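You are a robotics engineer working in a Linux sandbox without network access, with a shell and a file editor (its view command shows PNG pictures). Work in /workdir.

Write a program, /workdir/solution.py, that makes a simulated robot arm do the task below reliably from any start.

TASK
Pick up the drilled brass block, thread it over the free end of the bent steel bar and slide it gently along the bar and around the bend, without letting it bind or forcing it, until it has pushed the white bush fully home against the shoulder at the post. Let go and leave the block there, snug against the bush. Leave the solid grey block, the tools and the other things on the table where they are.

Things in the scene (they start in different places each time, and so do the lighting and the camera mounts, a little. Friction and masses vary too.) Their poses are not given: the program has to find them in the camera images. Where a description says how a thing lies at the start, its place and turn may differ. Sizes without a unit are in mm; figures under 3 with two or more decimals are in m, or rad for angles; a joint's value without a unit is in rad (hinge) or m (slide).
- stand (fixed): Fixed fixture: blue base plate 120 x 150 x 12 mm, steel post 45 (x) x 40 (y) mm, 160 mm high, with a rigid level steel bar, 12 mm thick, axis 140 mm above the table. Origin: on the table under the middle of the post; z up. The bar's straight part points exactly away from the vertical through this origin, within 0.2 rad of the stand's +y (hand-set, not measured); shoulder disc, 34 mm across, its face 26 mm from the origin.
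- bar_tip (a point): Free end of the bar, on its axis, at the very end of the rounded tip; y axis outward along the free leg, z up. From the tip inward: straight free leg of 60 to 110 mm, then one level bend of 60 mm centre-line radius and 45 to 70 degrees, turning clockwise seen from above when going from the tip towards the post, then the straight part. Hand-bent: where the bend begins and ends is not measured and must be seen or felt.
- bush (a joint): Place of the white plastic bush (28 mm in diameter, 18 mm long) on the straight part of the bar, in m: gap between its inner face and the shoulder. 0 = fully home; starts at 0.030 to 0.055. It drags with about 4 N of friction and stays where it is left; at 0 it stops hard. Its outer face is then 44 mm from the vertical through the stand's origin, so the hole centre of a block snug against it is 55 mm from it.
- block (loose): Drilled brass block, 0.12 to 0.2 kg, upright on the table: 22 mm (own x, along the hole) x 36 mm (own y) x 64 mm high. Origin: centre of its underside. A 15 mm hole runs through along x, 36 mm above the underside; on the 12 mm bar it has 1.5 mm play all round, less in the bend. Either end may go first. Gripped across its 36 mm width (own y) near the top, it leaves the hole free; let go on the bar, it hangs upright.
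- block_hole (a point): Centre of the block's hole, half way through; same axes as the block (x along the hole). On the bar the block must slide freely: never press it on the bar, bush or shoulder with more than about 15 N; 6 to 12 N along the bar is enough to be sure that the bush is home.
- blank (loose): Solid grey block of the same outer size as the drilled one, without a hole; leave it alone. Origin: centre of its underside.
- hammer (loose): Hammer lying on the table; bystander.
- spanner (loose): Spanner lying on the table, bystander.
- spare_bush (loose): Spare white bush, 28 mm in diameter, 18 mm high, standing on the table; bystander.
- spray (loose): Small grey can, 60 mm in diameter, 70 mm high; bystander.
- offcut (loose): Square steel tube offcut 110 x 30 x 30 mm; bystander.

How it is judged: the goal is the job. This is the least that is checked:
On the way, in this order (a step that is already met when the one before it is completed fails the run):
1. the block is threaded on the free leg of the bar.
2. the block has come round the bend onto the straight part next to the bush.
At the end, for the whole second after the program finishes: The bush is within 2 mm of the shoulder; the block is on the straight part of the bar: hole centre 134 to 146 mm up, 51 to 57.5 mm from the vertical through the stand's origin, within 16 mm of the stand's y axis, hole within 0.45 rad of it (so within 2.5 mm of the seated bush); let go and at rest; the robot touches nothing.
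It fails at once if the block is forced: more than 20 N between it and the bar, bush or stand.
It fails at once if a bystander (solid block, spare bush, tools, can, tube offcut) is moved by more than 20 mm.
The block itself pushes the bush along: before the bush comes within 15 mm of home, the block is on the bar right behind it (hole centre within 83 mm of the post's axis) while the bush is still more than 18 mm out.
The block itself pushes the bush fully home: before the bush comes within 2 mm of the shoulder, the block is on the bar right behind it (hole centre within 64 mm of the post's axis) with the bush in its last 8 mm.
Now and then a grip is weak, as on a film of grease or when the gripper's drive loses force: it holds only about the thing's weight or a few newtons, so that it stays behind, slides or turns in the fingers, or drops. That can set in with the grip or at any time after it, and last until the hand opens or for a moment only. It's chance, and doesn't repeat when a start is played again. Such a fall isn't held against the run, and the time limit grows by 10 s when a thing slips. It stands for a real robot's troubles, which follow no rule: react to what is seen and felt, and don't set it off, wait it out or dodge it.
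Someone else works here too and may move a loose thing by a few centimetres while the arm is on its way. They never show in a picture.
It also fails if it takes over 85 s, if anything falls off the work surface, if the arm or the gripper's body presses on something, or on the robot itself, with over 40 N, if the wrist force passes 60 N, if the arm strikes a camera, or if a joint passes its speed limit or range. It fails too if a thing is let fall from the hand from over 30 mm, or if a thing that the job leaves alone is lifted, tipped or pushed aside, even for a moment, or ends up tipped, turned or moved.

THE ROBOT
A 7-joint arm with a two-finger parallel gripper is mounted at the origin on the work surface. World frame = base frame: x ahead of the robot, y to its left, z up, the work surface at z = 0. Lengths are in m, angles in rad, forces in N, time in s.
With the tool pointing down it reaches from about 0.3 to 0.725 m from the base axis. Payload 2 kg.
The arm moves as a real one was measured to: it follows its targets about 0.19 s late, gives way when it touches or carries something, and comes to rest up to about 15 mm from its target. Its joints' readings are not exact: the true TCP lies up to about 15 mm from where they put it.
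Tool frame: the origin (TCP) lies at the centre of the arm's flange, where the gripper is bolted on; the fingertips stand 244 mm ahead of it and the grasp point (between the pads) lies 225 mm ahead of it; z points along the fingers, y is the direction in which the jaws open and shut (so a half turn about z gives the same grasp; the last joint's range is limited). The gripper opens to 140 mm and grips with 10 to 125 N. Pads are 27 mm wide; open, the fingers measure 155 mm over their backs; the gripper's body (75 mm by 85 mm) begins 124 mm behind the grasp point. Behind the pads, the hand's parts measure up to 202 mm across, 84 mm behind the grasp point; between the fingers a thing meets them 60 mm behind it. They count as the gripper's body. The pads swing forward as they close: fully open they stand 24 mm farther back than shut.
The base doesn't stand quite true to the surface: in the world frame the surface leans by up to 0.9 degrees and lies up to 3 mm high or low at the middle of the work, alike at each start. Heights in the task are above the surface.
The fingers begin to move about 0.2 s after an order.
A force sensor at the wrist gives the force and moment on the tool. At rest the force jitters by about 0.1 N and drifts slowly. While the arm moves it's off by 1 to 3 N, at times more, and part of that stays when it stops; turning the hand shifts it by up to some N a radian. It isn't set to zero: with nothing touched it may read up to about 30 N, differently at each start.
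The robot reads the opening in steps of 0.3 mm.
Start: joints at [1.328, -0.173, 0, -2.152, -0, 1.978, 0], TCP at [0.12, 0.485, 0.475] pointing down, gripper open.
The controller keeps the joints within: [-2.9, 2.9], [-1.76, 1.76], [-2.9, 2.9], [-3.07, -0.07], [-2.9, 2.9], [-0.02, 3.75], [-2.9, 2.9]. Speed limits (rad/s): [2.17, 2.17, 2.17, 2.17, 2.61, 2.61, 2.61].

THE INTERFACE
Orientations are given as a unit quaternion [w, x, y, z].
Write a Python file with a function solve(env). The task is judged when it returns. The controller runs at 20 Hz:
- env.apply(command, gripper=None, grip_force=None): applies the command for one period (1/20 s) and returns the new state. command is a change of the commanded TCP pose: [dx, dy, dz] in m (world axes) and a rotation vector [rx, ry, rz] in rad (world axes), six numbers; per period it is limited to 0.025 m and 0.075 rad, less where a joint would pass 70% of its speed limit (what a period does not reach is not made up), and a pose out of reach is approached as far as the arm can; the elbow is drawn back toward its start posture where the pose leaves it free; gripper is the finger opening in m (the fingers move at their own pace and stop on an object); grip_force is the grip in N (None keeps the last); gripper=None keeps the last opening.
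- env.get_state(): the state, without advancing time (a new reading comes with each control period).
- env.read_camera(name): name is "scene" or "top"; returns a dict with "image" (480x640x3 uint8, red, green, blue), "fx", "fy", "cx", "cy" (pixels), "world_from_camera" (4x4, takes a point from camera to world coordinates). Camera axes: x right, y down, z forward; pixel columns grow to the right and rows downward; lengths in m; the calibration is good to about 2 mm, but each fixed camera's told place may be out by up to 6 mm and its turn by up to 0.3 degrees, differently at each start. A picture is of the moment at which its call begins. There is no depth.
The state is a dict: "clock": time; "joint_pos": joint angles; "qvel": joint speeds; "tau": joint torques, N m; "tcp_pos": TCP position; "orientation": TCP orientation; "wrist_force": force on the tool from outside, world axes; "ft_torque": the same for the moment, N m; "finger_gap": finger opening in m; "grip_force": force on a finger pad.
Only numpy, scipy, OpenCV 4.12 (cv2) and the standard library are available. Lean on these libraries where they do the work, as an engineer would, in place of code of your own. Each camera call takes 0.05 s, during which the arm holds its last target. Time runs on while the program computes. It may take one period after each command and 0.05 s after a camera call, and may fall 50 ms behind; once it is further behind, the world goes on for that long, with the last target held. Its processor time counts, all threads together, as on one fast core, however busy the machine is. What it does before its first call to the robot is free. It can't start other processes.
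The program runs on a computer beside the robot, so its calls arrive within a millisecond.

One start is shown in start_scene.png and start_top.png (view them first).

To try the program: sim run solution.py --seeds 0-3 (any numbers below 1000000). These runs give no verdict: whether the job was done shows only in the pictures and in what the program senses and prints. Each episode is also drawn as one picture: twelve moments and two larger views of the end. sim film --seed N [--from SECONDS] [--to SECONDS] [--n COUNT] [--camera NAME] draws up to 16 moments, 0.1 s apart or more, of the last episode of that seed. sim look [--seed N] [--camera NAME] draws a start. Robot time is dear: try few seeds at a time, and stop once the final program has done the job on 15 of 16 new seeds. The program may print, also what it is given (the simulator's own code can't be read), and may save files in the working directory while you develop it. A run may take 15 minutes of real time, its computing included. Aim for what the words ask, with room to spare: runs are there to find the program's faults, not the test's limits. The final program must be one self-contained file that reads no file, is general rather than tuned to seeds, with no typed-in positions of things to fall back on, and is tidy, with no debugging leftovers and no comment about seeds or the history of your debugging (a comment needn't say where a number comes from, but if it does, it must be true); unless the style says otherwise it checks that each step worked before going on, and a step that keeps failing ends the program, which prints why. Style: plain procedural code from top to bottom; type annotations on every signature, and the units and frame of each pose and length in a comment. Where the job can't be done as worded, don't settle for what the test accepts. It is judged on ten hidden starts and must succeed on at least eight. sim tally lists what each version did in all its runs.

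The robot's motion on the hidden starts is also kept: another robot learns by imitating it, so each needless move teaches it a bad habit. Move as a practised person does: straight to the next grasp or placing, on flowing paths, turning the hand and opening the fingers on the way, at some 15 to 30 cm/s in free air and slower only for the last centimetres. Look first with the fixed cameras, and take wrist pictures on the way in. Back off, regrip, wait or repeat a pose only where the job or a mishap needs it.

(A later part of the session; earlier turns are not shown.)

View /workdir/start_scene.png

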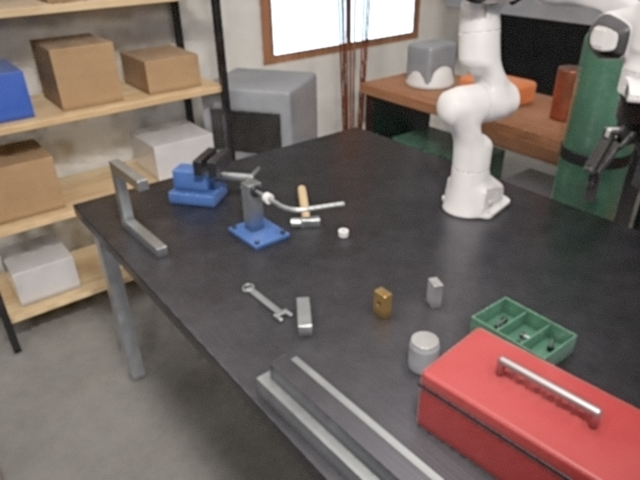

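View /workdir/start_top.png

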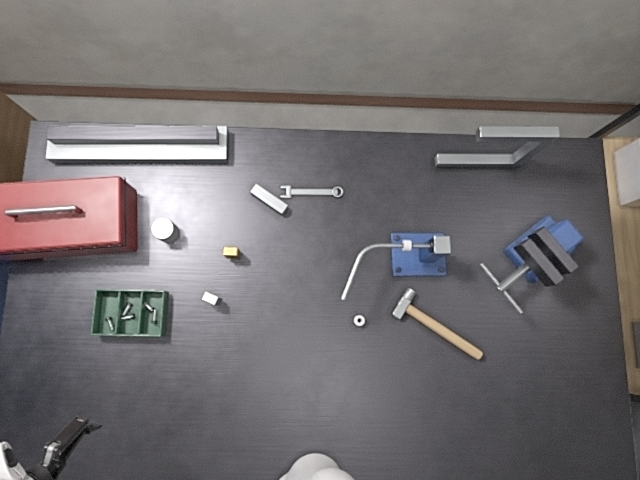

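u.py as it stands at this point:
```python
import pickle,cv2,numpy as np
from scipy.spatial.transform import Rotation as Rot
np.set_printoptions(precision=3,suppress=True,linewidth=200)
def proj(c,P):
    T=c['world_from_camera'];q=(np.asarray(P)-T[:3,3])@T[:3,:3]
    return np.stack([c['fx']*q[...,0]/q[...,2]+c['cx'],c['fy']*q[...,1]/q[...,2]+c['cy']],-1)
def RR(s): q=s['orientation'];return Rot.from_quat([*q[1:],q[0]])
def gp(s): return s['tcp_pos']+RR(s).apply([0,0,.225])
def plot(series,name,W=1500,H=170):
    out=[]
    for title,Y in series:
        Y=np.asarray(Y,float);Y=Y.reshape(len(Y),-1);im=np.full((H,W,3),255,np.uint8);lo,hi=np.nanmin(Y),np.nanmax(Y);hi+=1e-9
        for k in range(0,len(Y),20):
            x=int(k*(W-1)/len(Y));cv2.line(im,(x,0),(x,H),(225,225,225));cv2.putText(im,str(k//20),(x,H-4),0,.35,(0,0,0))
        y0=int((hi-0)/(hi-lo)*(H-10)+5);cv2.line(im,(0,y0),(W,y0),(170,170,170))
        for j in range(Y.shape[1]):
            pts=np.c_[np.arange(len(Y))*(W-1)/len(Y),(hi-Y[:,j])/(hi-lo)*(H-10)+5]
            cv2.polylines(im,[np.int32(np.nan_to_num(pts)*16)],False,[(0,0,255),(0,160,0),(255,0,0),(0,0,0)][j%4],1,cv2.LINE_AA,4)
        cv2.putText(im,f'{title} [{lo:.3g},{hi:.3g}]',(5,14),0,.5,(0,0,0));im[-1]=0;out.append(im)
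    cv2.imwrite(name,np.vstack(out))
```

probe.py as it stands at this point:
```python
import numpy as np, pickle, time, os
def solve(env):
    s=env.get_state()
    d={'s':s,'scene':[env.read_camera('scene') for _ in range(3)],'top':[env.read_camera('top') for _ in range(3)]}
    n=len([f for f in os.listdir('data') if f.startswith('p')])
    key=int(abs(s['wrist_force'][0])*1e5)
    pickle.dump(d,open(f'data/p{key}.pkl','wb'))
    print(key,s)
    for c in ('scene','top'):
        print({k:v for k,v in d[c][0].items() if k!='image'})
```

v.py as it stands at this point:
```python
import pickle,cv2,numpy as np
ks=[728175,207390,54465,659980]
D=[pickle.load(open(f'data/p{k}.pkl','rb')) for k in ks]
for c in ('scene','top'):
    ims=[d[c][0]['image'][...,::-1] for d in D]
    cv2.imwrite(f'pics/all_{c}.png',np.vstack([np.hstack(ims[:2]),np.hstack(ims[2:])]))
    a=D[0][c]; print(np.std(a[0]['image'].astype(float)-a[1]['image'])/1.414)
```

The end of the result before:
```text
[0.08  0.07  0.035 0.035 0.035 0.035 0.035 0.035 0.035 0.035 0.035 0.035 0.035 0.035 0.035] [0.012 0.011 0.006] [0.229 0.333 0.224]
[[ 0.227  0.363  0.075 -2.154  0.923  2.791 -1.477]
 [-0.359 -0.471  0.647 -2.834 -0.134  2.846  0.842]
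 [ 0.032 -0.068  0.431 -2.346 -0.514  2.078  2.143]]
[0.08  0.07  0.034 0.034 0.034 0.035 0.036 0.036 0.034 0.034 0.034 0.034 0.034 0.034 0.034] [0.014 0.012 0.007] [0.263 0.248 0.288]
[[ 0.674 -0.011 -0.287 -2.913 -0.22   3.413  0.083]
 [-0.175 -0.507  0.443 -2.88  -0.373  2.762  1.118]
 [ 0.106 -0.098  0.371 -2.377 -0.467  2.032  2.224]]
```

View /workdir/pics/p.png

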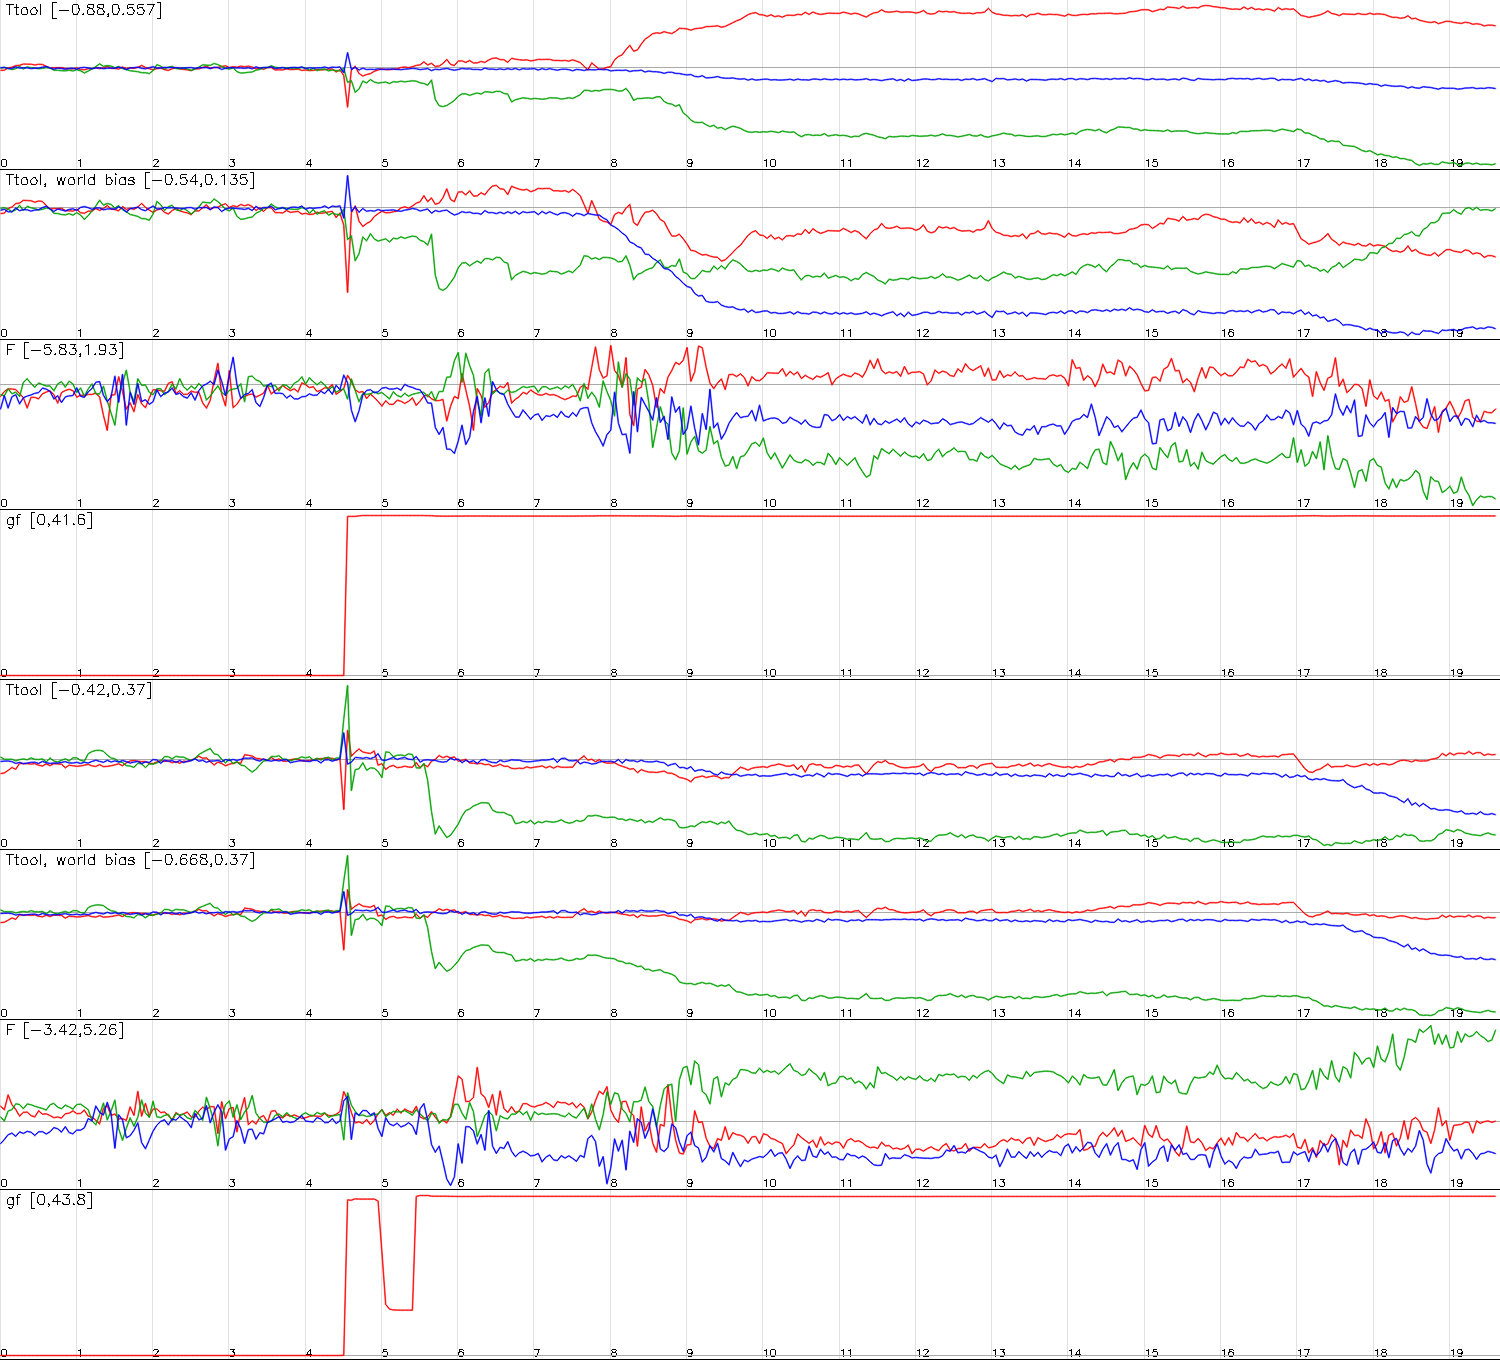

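```bash
cd /workdir; cat > probe.py <<'E'
import numpy as np, pickle
def solve(env):
    s=env.get_state()
    d={'s':s,'scene':[env.read_camera('scene')],'top':[env.read_camera('top')]}
    key=int(abs(s['wrist_force'][0])*1e5)
    pickle.dump(d,open(f'data/p{key}.pkl','wb'))
    print('key',key)
E
sim run probe.py --seeds 4-19 | grep key | awk '{print $2}' | tr '\n' ',' > keys.txt; cat > v.py <<'E'
from u import *
ks=[728175,207390,54465,659980]+eval('['+open('keys.txt').read()+']')
D=[pickle.load(open(f'data/p{k}.pkl','rb')) for k in ks]
if __name__=='__main__':
  ims=[d['top'][0]['image'][140:380,120:500,::-1] for d in D[4:]]
  cv2.imwrite('pics/all_top.png',np.vstack([np.hstack(ims[i:i+4]) for i in range(0,16,4)]))
  ims=[d['scene'][0]['image'][150:390,150:530,::-1] for d in D[4:]]
  cv2.imwrite('pics/all_scene.png',np.vstack([np.hstack(ims[i:i+4]) for i in range(0,16,4)]))
E
python3 v.py
```

View /workdir/pics/all_top.png

View /workdir/pics/all_scene.png

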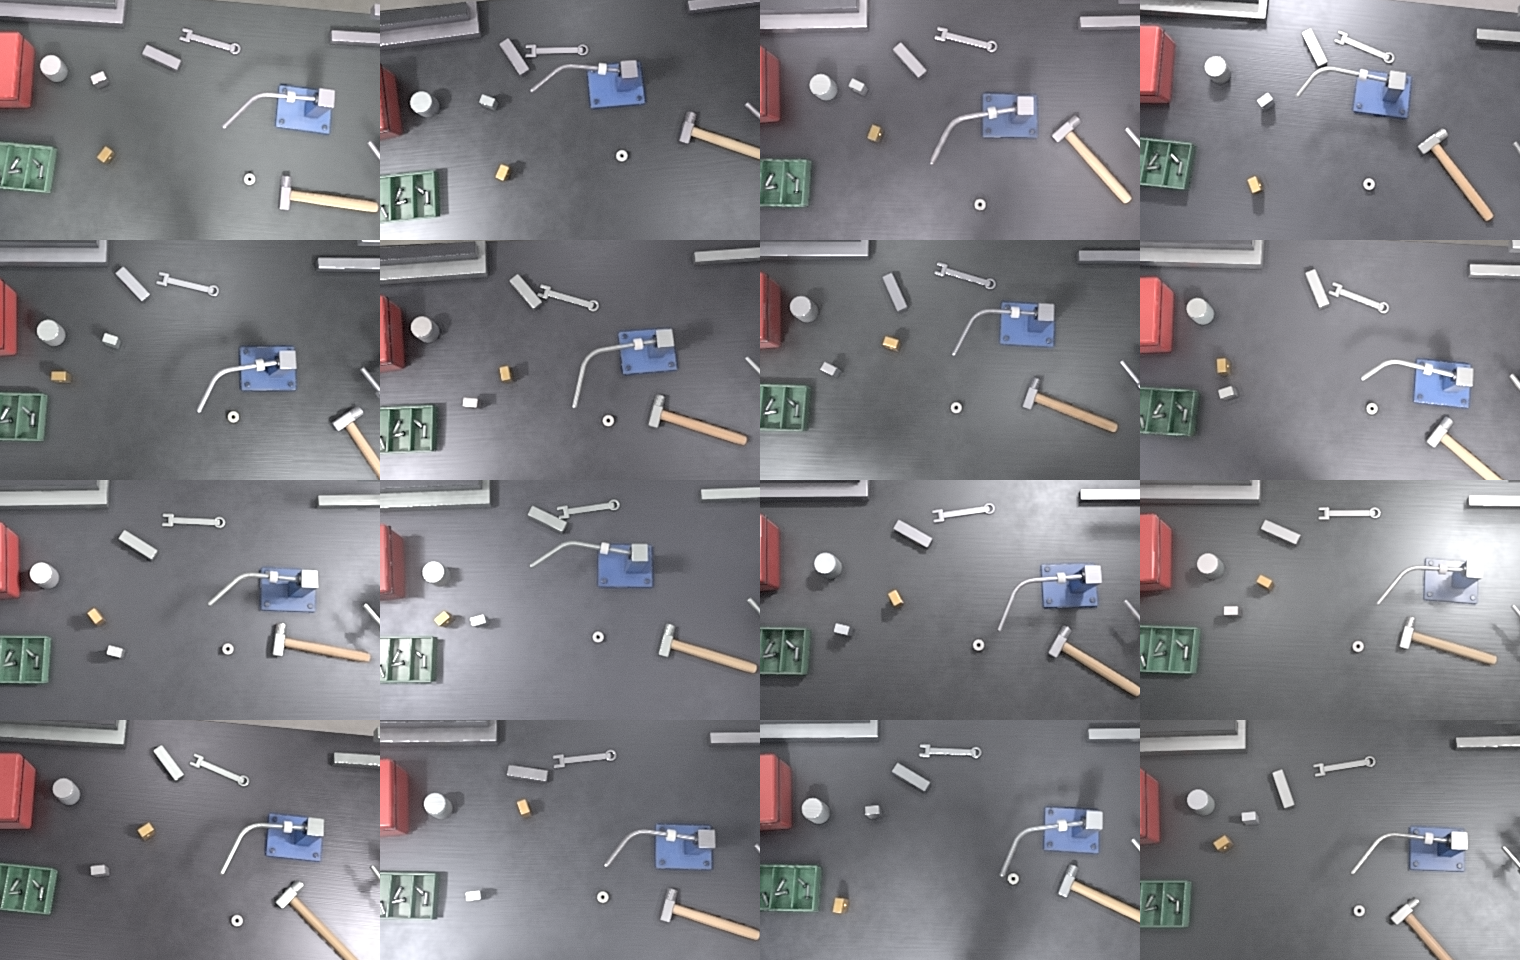

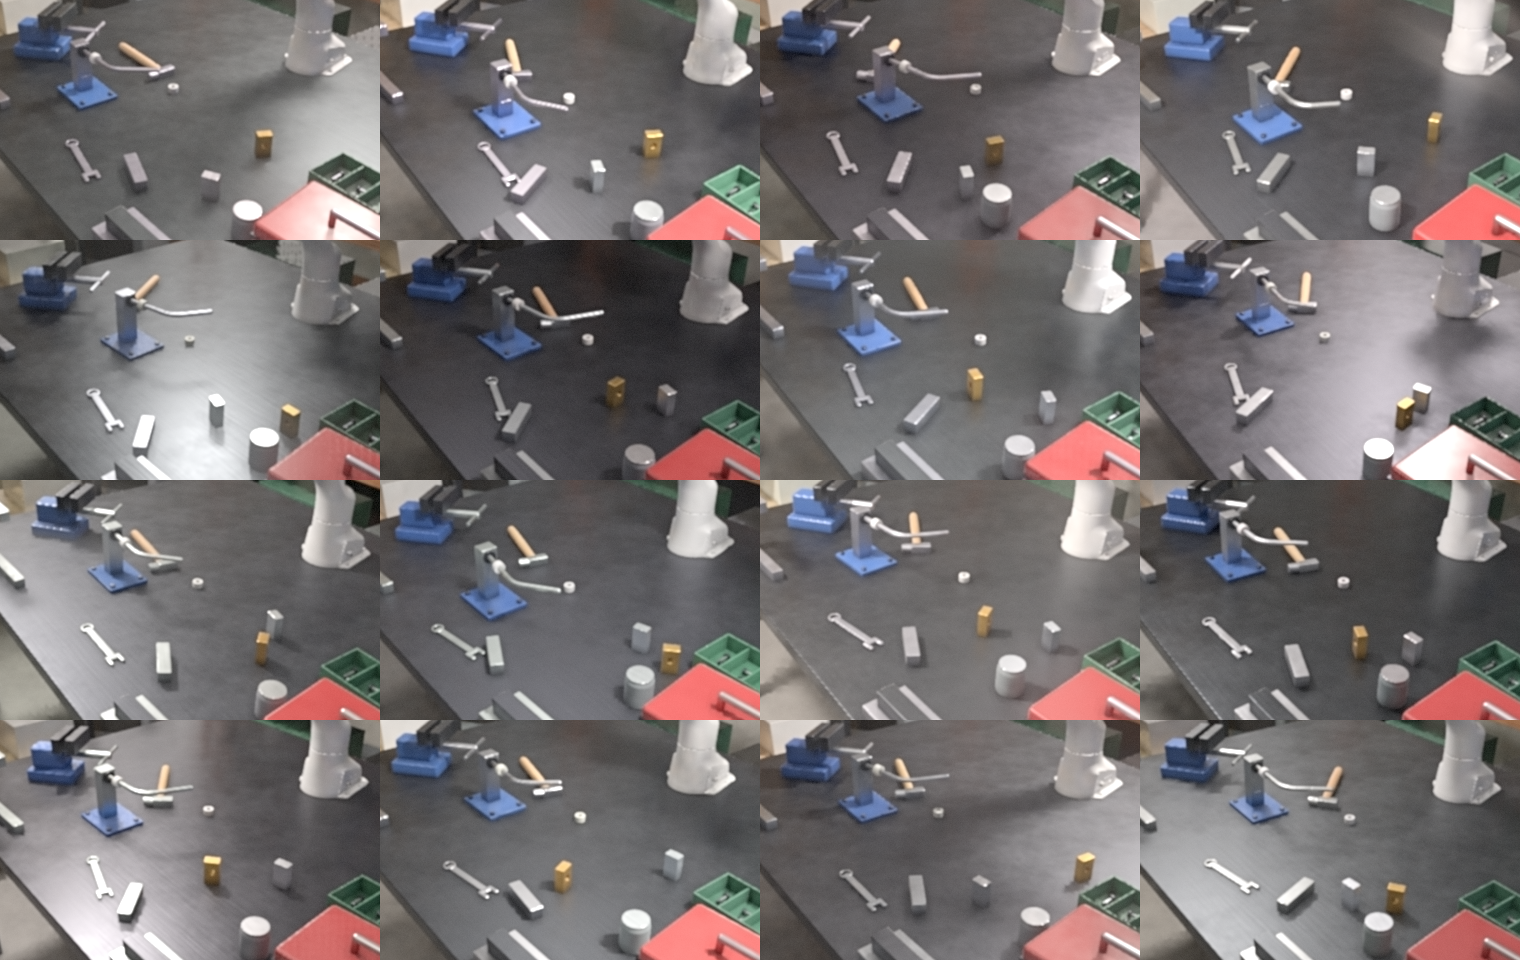

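```bash
cd /workdir; cat > vis.py <<'E'
import itertools
from typing import Any, Callable, NamedTuple, Optional

import cv2
import numpy as np
from scipy.spatial.transform import Rotation

Array = np.ndarray
UP = np.array([0.0, 0.0, 1.0])

# Sizes from the task description, m.
PLATE = np.array([0.120, 0.150, 0.012])
POST = np.array([0.045, 0.040, 0.160])
BAR_Z, BAR_RADIUS, BEND_RADIUS = 0.140, 0.006, 0.060
BLOCK = np.array([0.022, 0.036, 0.064])
HOLE_ABOVE_CENTRE = 0.004
SEATED = 0.055  # from the post's axis to the hole centre of a block snug against the seated bush


class View(NamedTuple):
    """A picture with its calibration."""
    image: Array   # rows x columns x (brightness, red minus blue), grey levels
    matrix: Array  # 3x3, world direction (from the camera) to homogeneous pixel
    eye: Array     # camera position, m, world


class Bar(NamedTuple):
    """Centre line of the bar in the level plane z = BAR_Z, world frame."""
    x: float         # post axis, m
    y: float
    heading: float   # direction of the straight part away from the post, rad about z
    straight: float  # from the post axis to the bend, m
    bend: float      # rad, counterclockwise going outward
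    leg: float       # free leg, m


def make_view(shot: dict) -> View:
    image = cv2.transform(shot["image"].astype(np.float32), np.array([[0.3, 0.59, 0.11], [1, 0, -1]], np.float32))
    lens = np.array([[shot["fx"], 0, shot["cx"]], [0, shot["fy"], shot["cy"]], [0, 0, 1]])
    pose = np.asarray(shot["world_from_camera"])
    return View(image, lens @ pose[:3, :3].T, pose[:3, 3])


def shifted(view: View, shift: Array) -> View:
    """The same picture with the camera moved by shift (m, world)."""
    return view._replace(eye=view.eye + shift)


def project(view: View, points: Array) -> Array:
    """World points (m) to pixels."""
    h = (points - view.eye) @ view.matrix.T
    return h[..., :2] / h[..., 2:]


def unproject(view: View, pixels: Array, z: float) -> Array:
    """Pixels to the world points (m) at height z."""
    rays = np.c_[pixels, np.ones(len(pixels))] @ np.linalg.inv(view.matrix).T
    return view.eye + rays * ((z - view.eye[2]) / rays[:, 2:])


def sample(image: Array, pixels: Array) -> Array:
    """Image values at fractional pixels, an array of shape (..., n, 2)."""
    grid = pixels.reshape(-1, pixels.shape[-2], 2).astype(np.float32)
    values = cv2.remap(image, grid, None, cv2.INTER_LINEAR, borderMode=cv2.BORDER_REPLICATE)
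    return values.reshape(pixels.shape[:-1] + image.shape[2:])


def unit(v: Array) -> Array:
    return v / (np.linalg.norm(v, axis=-1, keepdims=True) + 1e-12)


def turn(vector: Array) -> Array:
    """Rotation matrix of a rotation vector (rad)."""
    return cv2.Rodrigues(np.asarray(vector, float))[0]


def box_edges(eye: Array, centre: Array, axes: Array, size: Array, spacing: float) -> tuple[Array, Array, Array]:
    """Points along the edges of a box that the eye sees (m, world), a direction out of the box across
    the edge at each, and whether the edge is part of the outline."""
    local_eye = (eye - centre) @ axes
    points, outward, outline = [], [], []
    for i, j, k in ((0, 1, 2), (1, 2, 0), (2, 0, 1)):
        count = max(2, round(size[i] / spacing))
        for sj, sk in itertools.product((-1, 1), repeat=2):
            seen_j, seen_k = sj * local_eye[j] > size[j] / 2, sk * local_eye[k] > size[k] / 2
            if seen_j or seen_k:
                p = np.empty((count, 3))
                p[:, i], p[:, j], p[:, k] = np.linspace(-0.5, 0.5, count + 2)[1:-1], sj / 2, sk / 2
                across = np.cross(np.eye(3)[i], p[0] * size - local_eye)
                across = unit(across) * np.sign(across[j] * sj + across[k] * sk)
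                points.append(p * size)
                outward.append(np.tile(across, (count, 1)))
                outline.append(np.full(count, seen_j != seen_k))
    return centre + np.vstack(points) @ axes.T, np.vstack(outward) @ axes.T, np.concatenate(outline)


def behind_box(eye: Array, points: Array, centre: Array, axes: Array, size: Array) -> Array:
    """Which of the world points a box hides from the eye."""
    start, ray = (points - centre) @ axes, (eye - points) @ axes + 1e-12
    a, b = (-size / 2 - start) / ray, (size / 2 - start) / ray
    return np.maximum(np.minimum(a, b).max(-1), 0) < np.maximum(a, b).min(-1)


def slopes(view: View, pixels: Array, normals: Array) -> Array:
    """Change of brightness and of colour per pixel along the image directions normals."""
    return (sample(view.image, pixels + 0.6 * normals) - sample(view.image, pixels - 0.6 * normals)) / 1.2


def image_normals(view: View, points: Array, outward: Array) -> Array:
    return unit(project(view, points + 0.001 * outward) - project(view, points))


def any_edge(slope: Array) -> Array:
    return np.sqrt(np.hypot(slope[..., 0], 0.7 * slope[..., 1]) + 1)


def bright_edge(slope: Array) -> Array:
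    """Edge strength of a thing that is more likely brighter than what is behind it."""
    return np.sqrt(np.maximum(-slope[..., 0], 0.4 * slope[..., 0]) + 1)


def brass_edge(slope: Array) -> Array:
    return np.sqrt(np.maximum(-slope[..., 1], 0) * (1 + 0.15 * np.abs(slope[..., 0])) + 1)


def edge_scores(view: View, points: Array, outward: Array, shifts: Array, strength: Callable) -> Array:
    """Mean edge strength under the model points for each of the trial shifts (m, world)."""
    normals = image_normals(view, points, outward)
    middle = points.mean(0)
    moved = project(view, points) + (project(view, middle + shifts) - project(view, middle))[:, None]
    return strength(slopes(view, moved, normals)).mean(1)


def level_shifts(reach: float, step: float) -> Array:
    """A square grid of level shifts, m."""
    line = np.arange(-reach, reach + step / 2, step)
    return np.array([(x, y, 0.0) for x in line for y in line])


def edge_offsets(view: View, points: Array, outward: Array, reach: float, strength: Callable,
                 half_width: float = 0.0) -> tuple[Array, Array, Array]:
    """Image normals, the pixels of the edge found within reach (pixels) along each, and their weights.
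    With half_width (m) the points lie on the centre line of a rod, and both its sides are sought."""
    pixels, normals = project(view, points), image_normals(view, points, outward)
    steps = np.arange(-reach, reach + 0.01, 0.125)
    trial = pixels[:, None] + steps[:, None] * normals[:, None]
    if half_width:
        side = (project(view, points + half_width * outward) - pixels)[:, None]
        score = (strength(slopes(view, trial + side, normals[:, None]))
                 + strength(slopes(view, trial - side, -normals[:, None]))) / 2
    else:
        score = strength(slopes(view, trial, normals[:, None]))
    score = cv2.GaussianBlur(score, (13, 1), 3.0, borderType=cv2.BORDER_REPLICATE)
    best = np.argmax(score * (1 - 0.2 * (steps / reach) ** 2), axis=1)
    rows = np.arange(len(points))
    near = np.clip(best[:, None] + np.arange(-6, 7), 0, len(steps) - 1)
    best = near[rows, np.argmax(score[rows[:, None], near], axis=1)]
    weights = np.clip((score[rows, best] - 1.5) / 1.5, 0, 1) * (best > 0) * (best < len(steps) - 1)
    return normals, trial[rows, best], weights


def solve_edges(pixels_of: Callable, start: Array, prior: Array, spread: Array,
                normals: Array, found: Array, weights: Array) -> tuple[Array, float]:
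    """Parameters that bring the model's pixels onto the edges found, near prior (standard deviations: spread).
    Also the share of the points that agree."""
    base = pixels_of(start)
    jacobian = np.stack([((pixels_of(start + 1e-3 * d) - base) * normals).sum(1) / 1e-3 for d in np.diag(spread)], 1)
    miss = ((found - base) * normals).sum(1)
    change = np.zeros(len(start))
    for scale in (2.0, 1.0, 0.6, 0.5, 0.5):
        w = weights / (1 + ((miss - jacobian @ change) / scale) ** 2)
        change = np.linalg.solve(jacobian.T @ (w[:, None] * jacobian) + np.eye(len(start)),
                                 jacobian.T @ (w * miss) + (prior - start) / spread)
    return start + change * spread, float(np.mean(weights * (np.abs(miss - jacobian @ change) < 0.8)))


def bar_length(bar: Bar) -> float:
    return bar.straight + BEND_RADIUS * bar.bend + bar.leg


def bar_line(bar: Bar, s: Any) -> tuple[Array, Array]:
    """Point (m, world) and outward heading (rad) of the centre line s metres along it from the post axis."""
    s = np.asarray(s, float)
    heading = bar.heading + np.clip((s - bar.straight) / BEND_RADIUS, 0, bar.bend)
    inner, outer = np.minimum(s, bar.straight), np.maximum(s - bar.straight - BEND_RADIUS * bar.bend, 0)
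    c0, s0, c1, s1 = np.cos(bar.heading), np.sin(bar.heading), np.cos(heading), np.sin(heading)
    x = bar.x + inner * c0 + BEND_RADIUS * (s1 - s0) + outer * c1
    y = bar.y + inner * s0 - BEND_RADIUS * (c1 - c0) + outer * s1
    return np.stack([x, y, np.full_like(x, BAR_Z)], -1), heading


def level(heading: Any) -> Array:
    """Level unit vector of a heading (rad)."""
    return np.stack([np.cos(heading), np.sin(heading), np.zeros_like(heading)], -1)


def rod_points(view: View, bar: Bar, s: Array) -> tuple[Array, Array]:
    """Centre-line points (m, world) and the directions from them to the bar's outline in this view."""
    points, heading = bar_line(bar, s)
    return points, unit(np.cross(level(heading), points - view.eye))


def ridge(view: View, points: Array, across: Array) -> Array:
    """How much the picture looks like a rod at each centre-line point: about 0 to 1."""
    mid, left, right = (sample(view.image, project(view, points + d * across))[..., 0] for d in (0, 0.009, -0.009))
    brighter, darker = mid - np.maximum(left, right), np.minimum(left, right) - mid
    return np.tanh(np.maximum(np.maximum(brighter, 0.4 * darker), 0) / 30)


def plate_candidates(view: View) -> list[tuple[Array, float]]:
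    """Middle (m, world, on the table) and heading of the long side (rad) of each blue patch of the plate's size."""
    blue = cv2.GaussianBlur(-view.image[..., 1] / (view.image[..., 0] + 30), (0, 0), 1.0)
    found = []
    for contour in cv2.findContours(np.uint8(blue > 0.25), cv2.RETR_EXTERNAL, cv2.CHAIN_APPROX_SIMPLE)[0]:
        if len(contour) > 8:
            outline = unproject(view, contour[:, 0], PLATE[2])[:, :2]
            centre, size, angle = cv2.minAreaRect(np.float32(outline * 1000))
            if np.allclose(np.sort(size) / 1000, PLATE[:2] + 0.005, atol=0.035):
                found.append((np.r_[np.array(centre) / 1000, 0.0], np.radians(angle + 90 * (size[1] > size[0]))))
    return found


def stand_edges(view: View, origin: Array, heading: float) -> tuple[Array, Array]:
    """Visible edge points (m, world) of the plate's top and the post, with their outward directions."""
    axes = turn((heading - np.pi / 2) * UP)
    post = (origin + UP * POST[2] / 2, axes, POST)
    plate_points, plate_out, _ = box_edges(view.eye, origin + UP * 0.008, axes, PLATE * [1, 1, 0.3], 0.010)
    post_points, post_out, _ = box_edges(view.eye, *post, 0.004)
    free, top = ~behind_box(view.eye, plate_points, *post), post_points[:, 2] > POST[2] - 0.001
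    return np.vstack([plate_points[free], post_points[top]]), np.vstack([plate_out[free], post_out[top]])


def locate_post(view: View, origin: Array, heading: float) -> Array:
    """The stand's origin (m, world) as this camera sees it, from a rough origin and heading (rad)."""
    shifts, headings = level_shifts(0.021, 0.003), heading + np.linspace(-0.12, 0.12, 5)
    scores = np.array([edge_scores(view, *stand_edges(view, origin, h), shifts, any_edge) for h in headings])
    i, j = np.unravel_index(scores.argmax(), scores.shape)
    origin, heading = origin + shifts[j], headings[i]
    points, outward = stand_edges(view, origin, heading)

    def placed(p: Array) -> Array:
        return origin + (points - origin) @ turn(p[2] * UP).T + [p[0], p[1], 0]

    p = np.zeros(3)
    for reach in (2.0, 1.25):
        p, _ = solve_edges(lambda q: project(view, placed(q)), p, np.zeros(3), np.array([0.01, 0.01, 0.1]),
                           *edge_offsets(view, placed(p), outward, reach, any_edge))
    return origin + [p[0], p[1], 0]


def trace_bar(top: View, origin: Array, heading: float) -> tuple[float, Bar]:
    """The bar that best follows a bright line from the post, with its score (0 to 1)."""
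    def best_of(bars: list[Bar], span: Callable) -> tuple[float, Bar]:
        points, headings = (np.array(a) for a in zip(*[bar_line(b, span(b)) for b in bars]))
        scores = ridge(top, points, level(headings + np.pi / 2)).mean(1)
        return float(scores.max()), bars[scores.argmax()]

    side = level(heading + np.pi / 2)
    score, bar = best_of([Bar(*(origin + d * side)[:2], h, 1.0, 1.0, 0.06) for d in (-0.002, 0, 0.002)
                          for h in heading + np.arange(-0.33, 0.33, 0.015)], lambda b: np.linspace(0.03, 0.13, 30))
    if score < 0.15:
        return 0.0, bar
    score, bar = best_of([bar._replace(straight=s, bend=a) for s in np.arange(0.10, 0.22, 0.003)
                          for a in np.radians(np.arange(42, 74, 2.5))],
                         lambda b: np.linspace(b.straight - 0.01, bar_length(b) - 0.005, 40))
    return score, bar


def refine_bar(top: View, bar: Bar) -> Bar:
    """Fit the centre line to the bar's two sides, and find where the bar ends."""
    prior, spread = np.array(bar[:5]), np.array([0.0007, 0.0007, 0.05, 0.02, 0.2])
    for reach in (2.0, 1.5, 1.0):
        s = np.r_[np.arange(0.032, 0.052, 0.003), np.arange(0.105, bar_length(bar) - 0.006, 0.002)]
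        edges = edge_offsets(top, *rod_points(top, bar, s), reach, bright_edge, BAR_RADIUS)
        p, _ = solve_edges(lambda q: project(top, bar_line(Bar(*q, bar.leg), s)[0]),
                           np.array(bar[:5]), prior, spread, *edges)
        bar = Bar(*p, bar.leg)
        legs = np.arange(0.02, 0.135, 0.0005)
        strength = ridge(top, *rod_points(top, bar, bar_length(bar) - bar.leg + legs))
        surplus = np.cumsum(strength - 0.6 * np.median(strength[legs < 0.055]))
        bar = bar._replace(leg=legs[np.argmax(np.where(legs > 0.05, surplus, -np.inf))])
    return bar


def align_to_bar(view: View, bar: Bar, shift: Array) -> Array:
    """Level shift (m, world) of a camera that makes it see the bar where bar says, from a first guess."""
    s = np.arange(0.11, bar_length(bar) - 0.004, 0.002)
    points, across = rod_points(view, bar, s)
    trials = shift + level_shifts(0.008, 0.002)
    scores = ridge(view, points - trials[:, None], across).mean(1) - ((trials - shift) ** 2).sum(1) / 0.03 ** 2
    p = trials[scores.argmax(), :2]
    for reach in (1.5, 1.0):
        edges = edge_offsets(view, points - np.r_[p, 0], across, reach, bright_edge, BAR_RADIUS)
        p, _ = solve_edges(lambda q: project(view, points - np.r_[q, 0]), p, shift[:2], np.full(2, 0.002), *edges)
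    return np.r_[p, 0]


def find_bar(top: View, scene: View) -> Optional[tuple[Bar, Array]]:
    """The bar as the top camera sees it, and the shift (m, world) that makes the scene camera agree."""
    best, found = 0.3, None
    for view in (scene, top):
        for rough, heading in plate_candidates(view):
            origin = locate_post(top, rough, heading)
            for direction in (heading, heading + np.pi):
                score, bar = trace_bar(top, origin, direction)
                if score > best:
                    best, found = score, (bar, origin, heading)
        if found:
            bar, origin, heading = found
            bar = refine_bar(top, bar)
            shift = origin - locate_post(scene, origin, heading)
            print(round(best,2), shift*1e3, end=' ')
            return bar, align_to_bar(scene, bar, shift)
    return None
E
cat > t1.py <<'E'
from u import *
from v import D
from vis import *
import time
cv2.setNumThreads(1)
def show(c,view,P,ctr,w,h,s):
    u,v=project(view,ctr)
    im=cv2.resize(cv2.getRectSubPix(c['image'][...,::-1].copy(),(w,h),(u,v)),None,fx=s,fy=s,interpolation=cv2.INTER_CUBIC)
    for a in (project(view,P)-[u,v])*s+[(w*s-1)/2,(h*s-1)/2]: cv2.circle(im,tuple(np.int32(np.round(a))),1,(0,0,255),-1)
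    return im
if __name__=='__main__':
  A=[];B=[]
  for i,d in enumerate(D):
    t0=time.process_time()
    top,sc=make_view(d['top'][0]),make_view(d['scene'][0])
    bar,sh=find_bar(top,sc)
    print(i,np.array(bar),np.degrees(bar.bend).round(1),sh*1e3,bar_line(bar,bar_length(bar))[0],round(time.process_time()-t0,2))
    s=np.linspace(0,bar_length(bar),25)
    for L,c,v in ((A,d['top'][0],top),(B,d['scene'][0],shifted(sc,sh))):
        p,a=rod_points(v,bar,s);L.append(show(c,v,np.vstack([p+.006*a,p-.006*a]),p.mean(0),130,70,3))
  for n,L in (('a',A),('b',B)): cv2.imwrite(f'pics/{n}.png',np.vstack([np.hstack(L[i:i+4]) for i in range(0,20,4)]))
E
python3 t1.py
```

View /workdir/pics/a.png

View /workdir/pics/b.png

```text
1.0 [14.087  4.585  0.   ] 0 [ 0.64  -0.227  1.646  0.136  1.101  0.091] 63.1 [19.041 10.375  0.   ] [ 0.51  -0.006  0.14 ] 0.06
1.0 [-11.83   -2.162   0.   ] 1 [ 0.661 -0.208  1.561  0.125  0.948  0.098] 54.3 [-11.024   4.245   0.   ] [0.558 0.025 0.14 ] 0.06
1.0 [2.9   6.798 0.   ] 2 [ 0.561 -0.132  1.594  0.112  0.785  0.07 ] 44.9 [0.901 5.668 0.   ] [0.489 0.07  0.14 ] 0.06
1.0 [ -2.083 -12.46    0.   ] 3 [ 0.695 -0.165  1.393  0.121  0.876  0.085] 50.2 [  1.766 -10.902   0.   ] [0.649 0.067 0.14 ] 0.05
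1.0 [ -4.358 -13.045   0.   ] 4 [ 0.65  -0.288  1.581  0.14   0.841  0.1  ] 48.2 [ -0.82  -13.389   0.   ] [ 0.553 -0.038  0.14 ] 0.06
1.0 [-1.884  9.245  0.   ] 5 [ 0.671 -0.099  1.351  0.12   0.811  0.08 ] 46.5 [ 2.188 13.073  0.   ] [0.644 0.131 0.14 ] 0.06
1.0 [-6.032  3.14   0.   ] 6 [ 0.606 -0.136  1.773  0.131  0.924  0.093] 52.9 [-4.011  6.591  0.   ] [0.464 0.074 0.14 ] 0.06
0.99 [ 3.91  -1.371  0.   ] 7 [ 0.68  -0.084  1.444  0.132  1.173  0.061] 67.2 [ 9.044 -0.825  0.   ] [0.615 0.136 0.14 ] 0.06
Traceback (most recent call last):
  File "/workdir/t1.py", line 16, in <module>
    bar,sh=find_bar(top,sc)
    ^^^^^^
TypeError: cannot unpack non-iterable NoneType object
```

```text
The path /workdir/pics/a.png does not exist. Please provide a valid path.
```

```text
The path /workdir/pics/b.png does not exist. Please provide a valid path.
```

```bash
cd /workdir; python3 - <<'E'
import re
s=open('vis.py').read()
s=s.replace('''    for contour in cv2.findContours(np.uint8(blue > 0.25), cv2.RETR_EXTERNAL, cv2.CHAIN_APPROX_SIMPLE)[0]:
        if len(contour) > 8:
            outline = unproject(view, contour[:, 0], PLATE[2])[:, :2]
            centre, size, angle = cv2.minAreaRect(np.float32(outline * 1000))
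            if np.allclose(np.sort(size) / 1000, PLATE[:2] + 0.005, atol=0.035):
                found.append((np.r_[np.array(centre) / 1000, 0.0], np.radians(angle + 90 * (size[1] > size[0]))))
    return found
''','''    for threshold in (0.15, 0.25, 0.4):
        for contour in cv2.findContours(np.uint8(blue > threshold), cv2.RETR_LIST, cv2.CHAIN_APPROX_SIMPLE)[0]:
            if len(contour) > 8:
                outline = unproject(view, contour[:, 0], PLATE[2])[:, :2]
                centre, size, angle = cv2.minAreaRect(np.float32(outline * 1000))
                misfit = np.abs(np.sort(size) / 1000 - PLATE[:2] - 0.005).max()
                if misfit < 0.035:
                    found.append((misfit, np.r_[np.array(centre) / 1000, 0.0],
                                  np.radians(angle + 90 * (size[1] > size[0]))))
    return [f[1:] for f in sorted(found, key=lambda f: f[0])[:2]]
''')
open('vis.py','w').write(s)
E
python3 t1.py
```

View /workdir/pics/a.png

View /workdir/pics/b.png

```text
1.0 [14.087  4.585  0.   ] 0 [ 0.64  -0.227  1.646  0.136  1.101  0.091] 63.1 [19.041 10.375  0.   ] [ 0.51  -0.006  0.14 ] 0.11
1.0 [-11.83   -2.162   0.   ] 1 [ 0.661 -0.208  1.561  0.125  0.948  0.098] 54.3 [-11.024   4.245   0.   ] [0.558 0.025 0.14 ] 0.12
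1.0 [2.891 6.407 0.   ] 2 [ 0.561 -0.132  1.594  0.112  0.785  0.07 ] 45.0 [0.702 5.028 0.   ] [0.489 0.07  0.14 ] 0.11
1.0 [ -2.083 -12.46    0.   ] 3 [ 0.695 -0.165  1.393  0.121  0.876  0.085] 50.2 [  1.766 -10.902   0.   ] [0.649 0.067 0.14 ] 0.1
1.0 [-3.252  6.282  0.   ] 4 [ 0.647 -0.269  1.556  0.119  0.865  0.1  ] 49.6 [1.111 9.623 0.   ] [ 0.553 -0.038  0.14 ] 0.11
1.0 [-1.884  9.245  0.   ] 5 [ 0.671 -0.099  1.351  0.12   0.811  0.08 ] 46.5 [ 2.188 13.073  0.   ] [0.644 0.131 0.14 ] 0.11
1.0 [-6.032  3.14   0.   ] 6 [ 0.606 -0.136  1.773  0.131  0.924  0.093] 52.9 [-4.011  6.591  0.   ] [0.464 0.074 0.14 ] 0.11
0.99 [ 3.91  -1.371  0.   ] 7 [ 0.68  -0.084  1.444  0.132  1.173  0.061] 67.2 [ 9.044 -0.825  0.   ] [0.615 0.136 0.14 ] 0.1
Traceback (most recent call last):
  File "/workdir/t1.py", line 16, in <module>
    bar,sh=find_bar(top,sc)
    ^^^^^^
TypeError: cannot unpack non-iterable NoneType object
```

```text
The path /workdir/pics/a.png does not exist. Please provide a valid path.
```

```text
The path /workdir/pics/b.png does not exist. Please provide a valid path.
```

```bash
cd /workdir; cat > t2.py <<'E'
from u import *
from v import D
from vis import *
R=[]
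for i in (4,8,15,6):
    r=[]
    for c in ('top','scene'):
        v=make_view(D[i][c][0]);print(i,c,plate_candidates(v))
        u,w=project(v,np.array([.62,-.19,.04]))
        cr=lambda im:cv2.resize(cv2.getRectSubPix(im,(130,100),(u,w)),None,fx=3,fy=3)
        b=np.uint8(np.clip(-v.image[...,1]/(v.image[...,0]+30)*300+30,0,255))
        r+=[cr(D[i][c][0]['image'][...,::-1].copy()),cr(cv2.cvtColor(b,cv2.COLOR_GRAY2BGR))]
    R.append(np.hstack(r))
cv2.imwrite('pics/a.png',np.vstack(R))
E
python3 t2.py
```

View /workdir/pics/a.png

```text
4 top [(array([ 0.63 , -0.266,  0.   ]), np.float64(1.5139530175399183))]
4 scene [(array([ 0.659, -0.261,  0.   ]), np.float64(1.499980609722763)), (array([ 0.657, -0.27 ,  0.   ]), np.float64(1.5467486479417536))]
8 top []
8 scene []
15 top []
15 scene [(array([ 0.654, -0.256,  0.   ]), np.float64(1.4445475774230363)), (array([ 0.648, -0.267,  0.   ]), np.float64(1.5254755834703095))]
6 top [(array([ 0.605, -0.134,  0.   ]), np.float64(1.5832077341823723))]
6 scene [(array([ 0.621, -0.125,  0.   ]), np.float64(1.5718551983439404)), (array([ 0.62 , -0.127,  0.   ]), np.float64(1.5693579534901447))]
```

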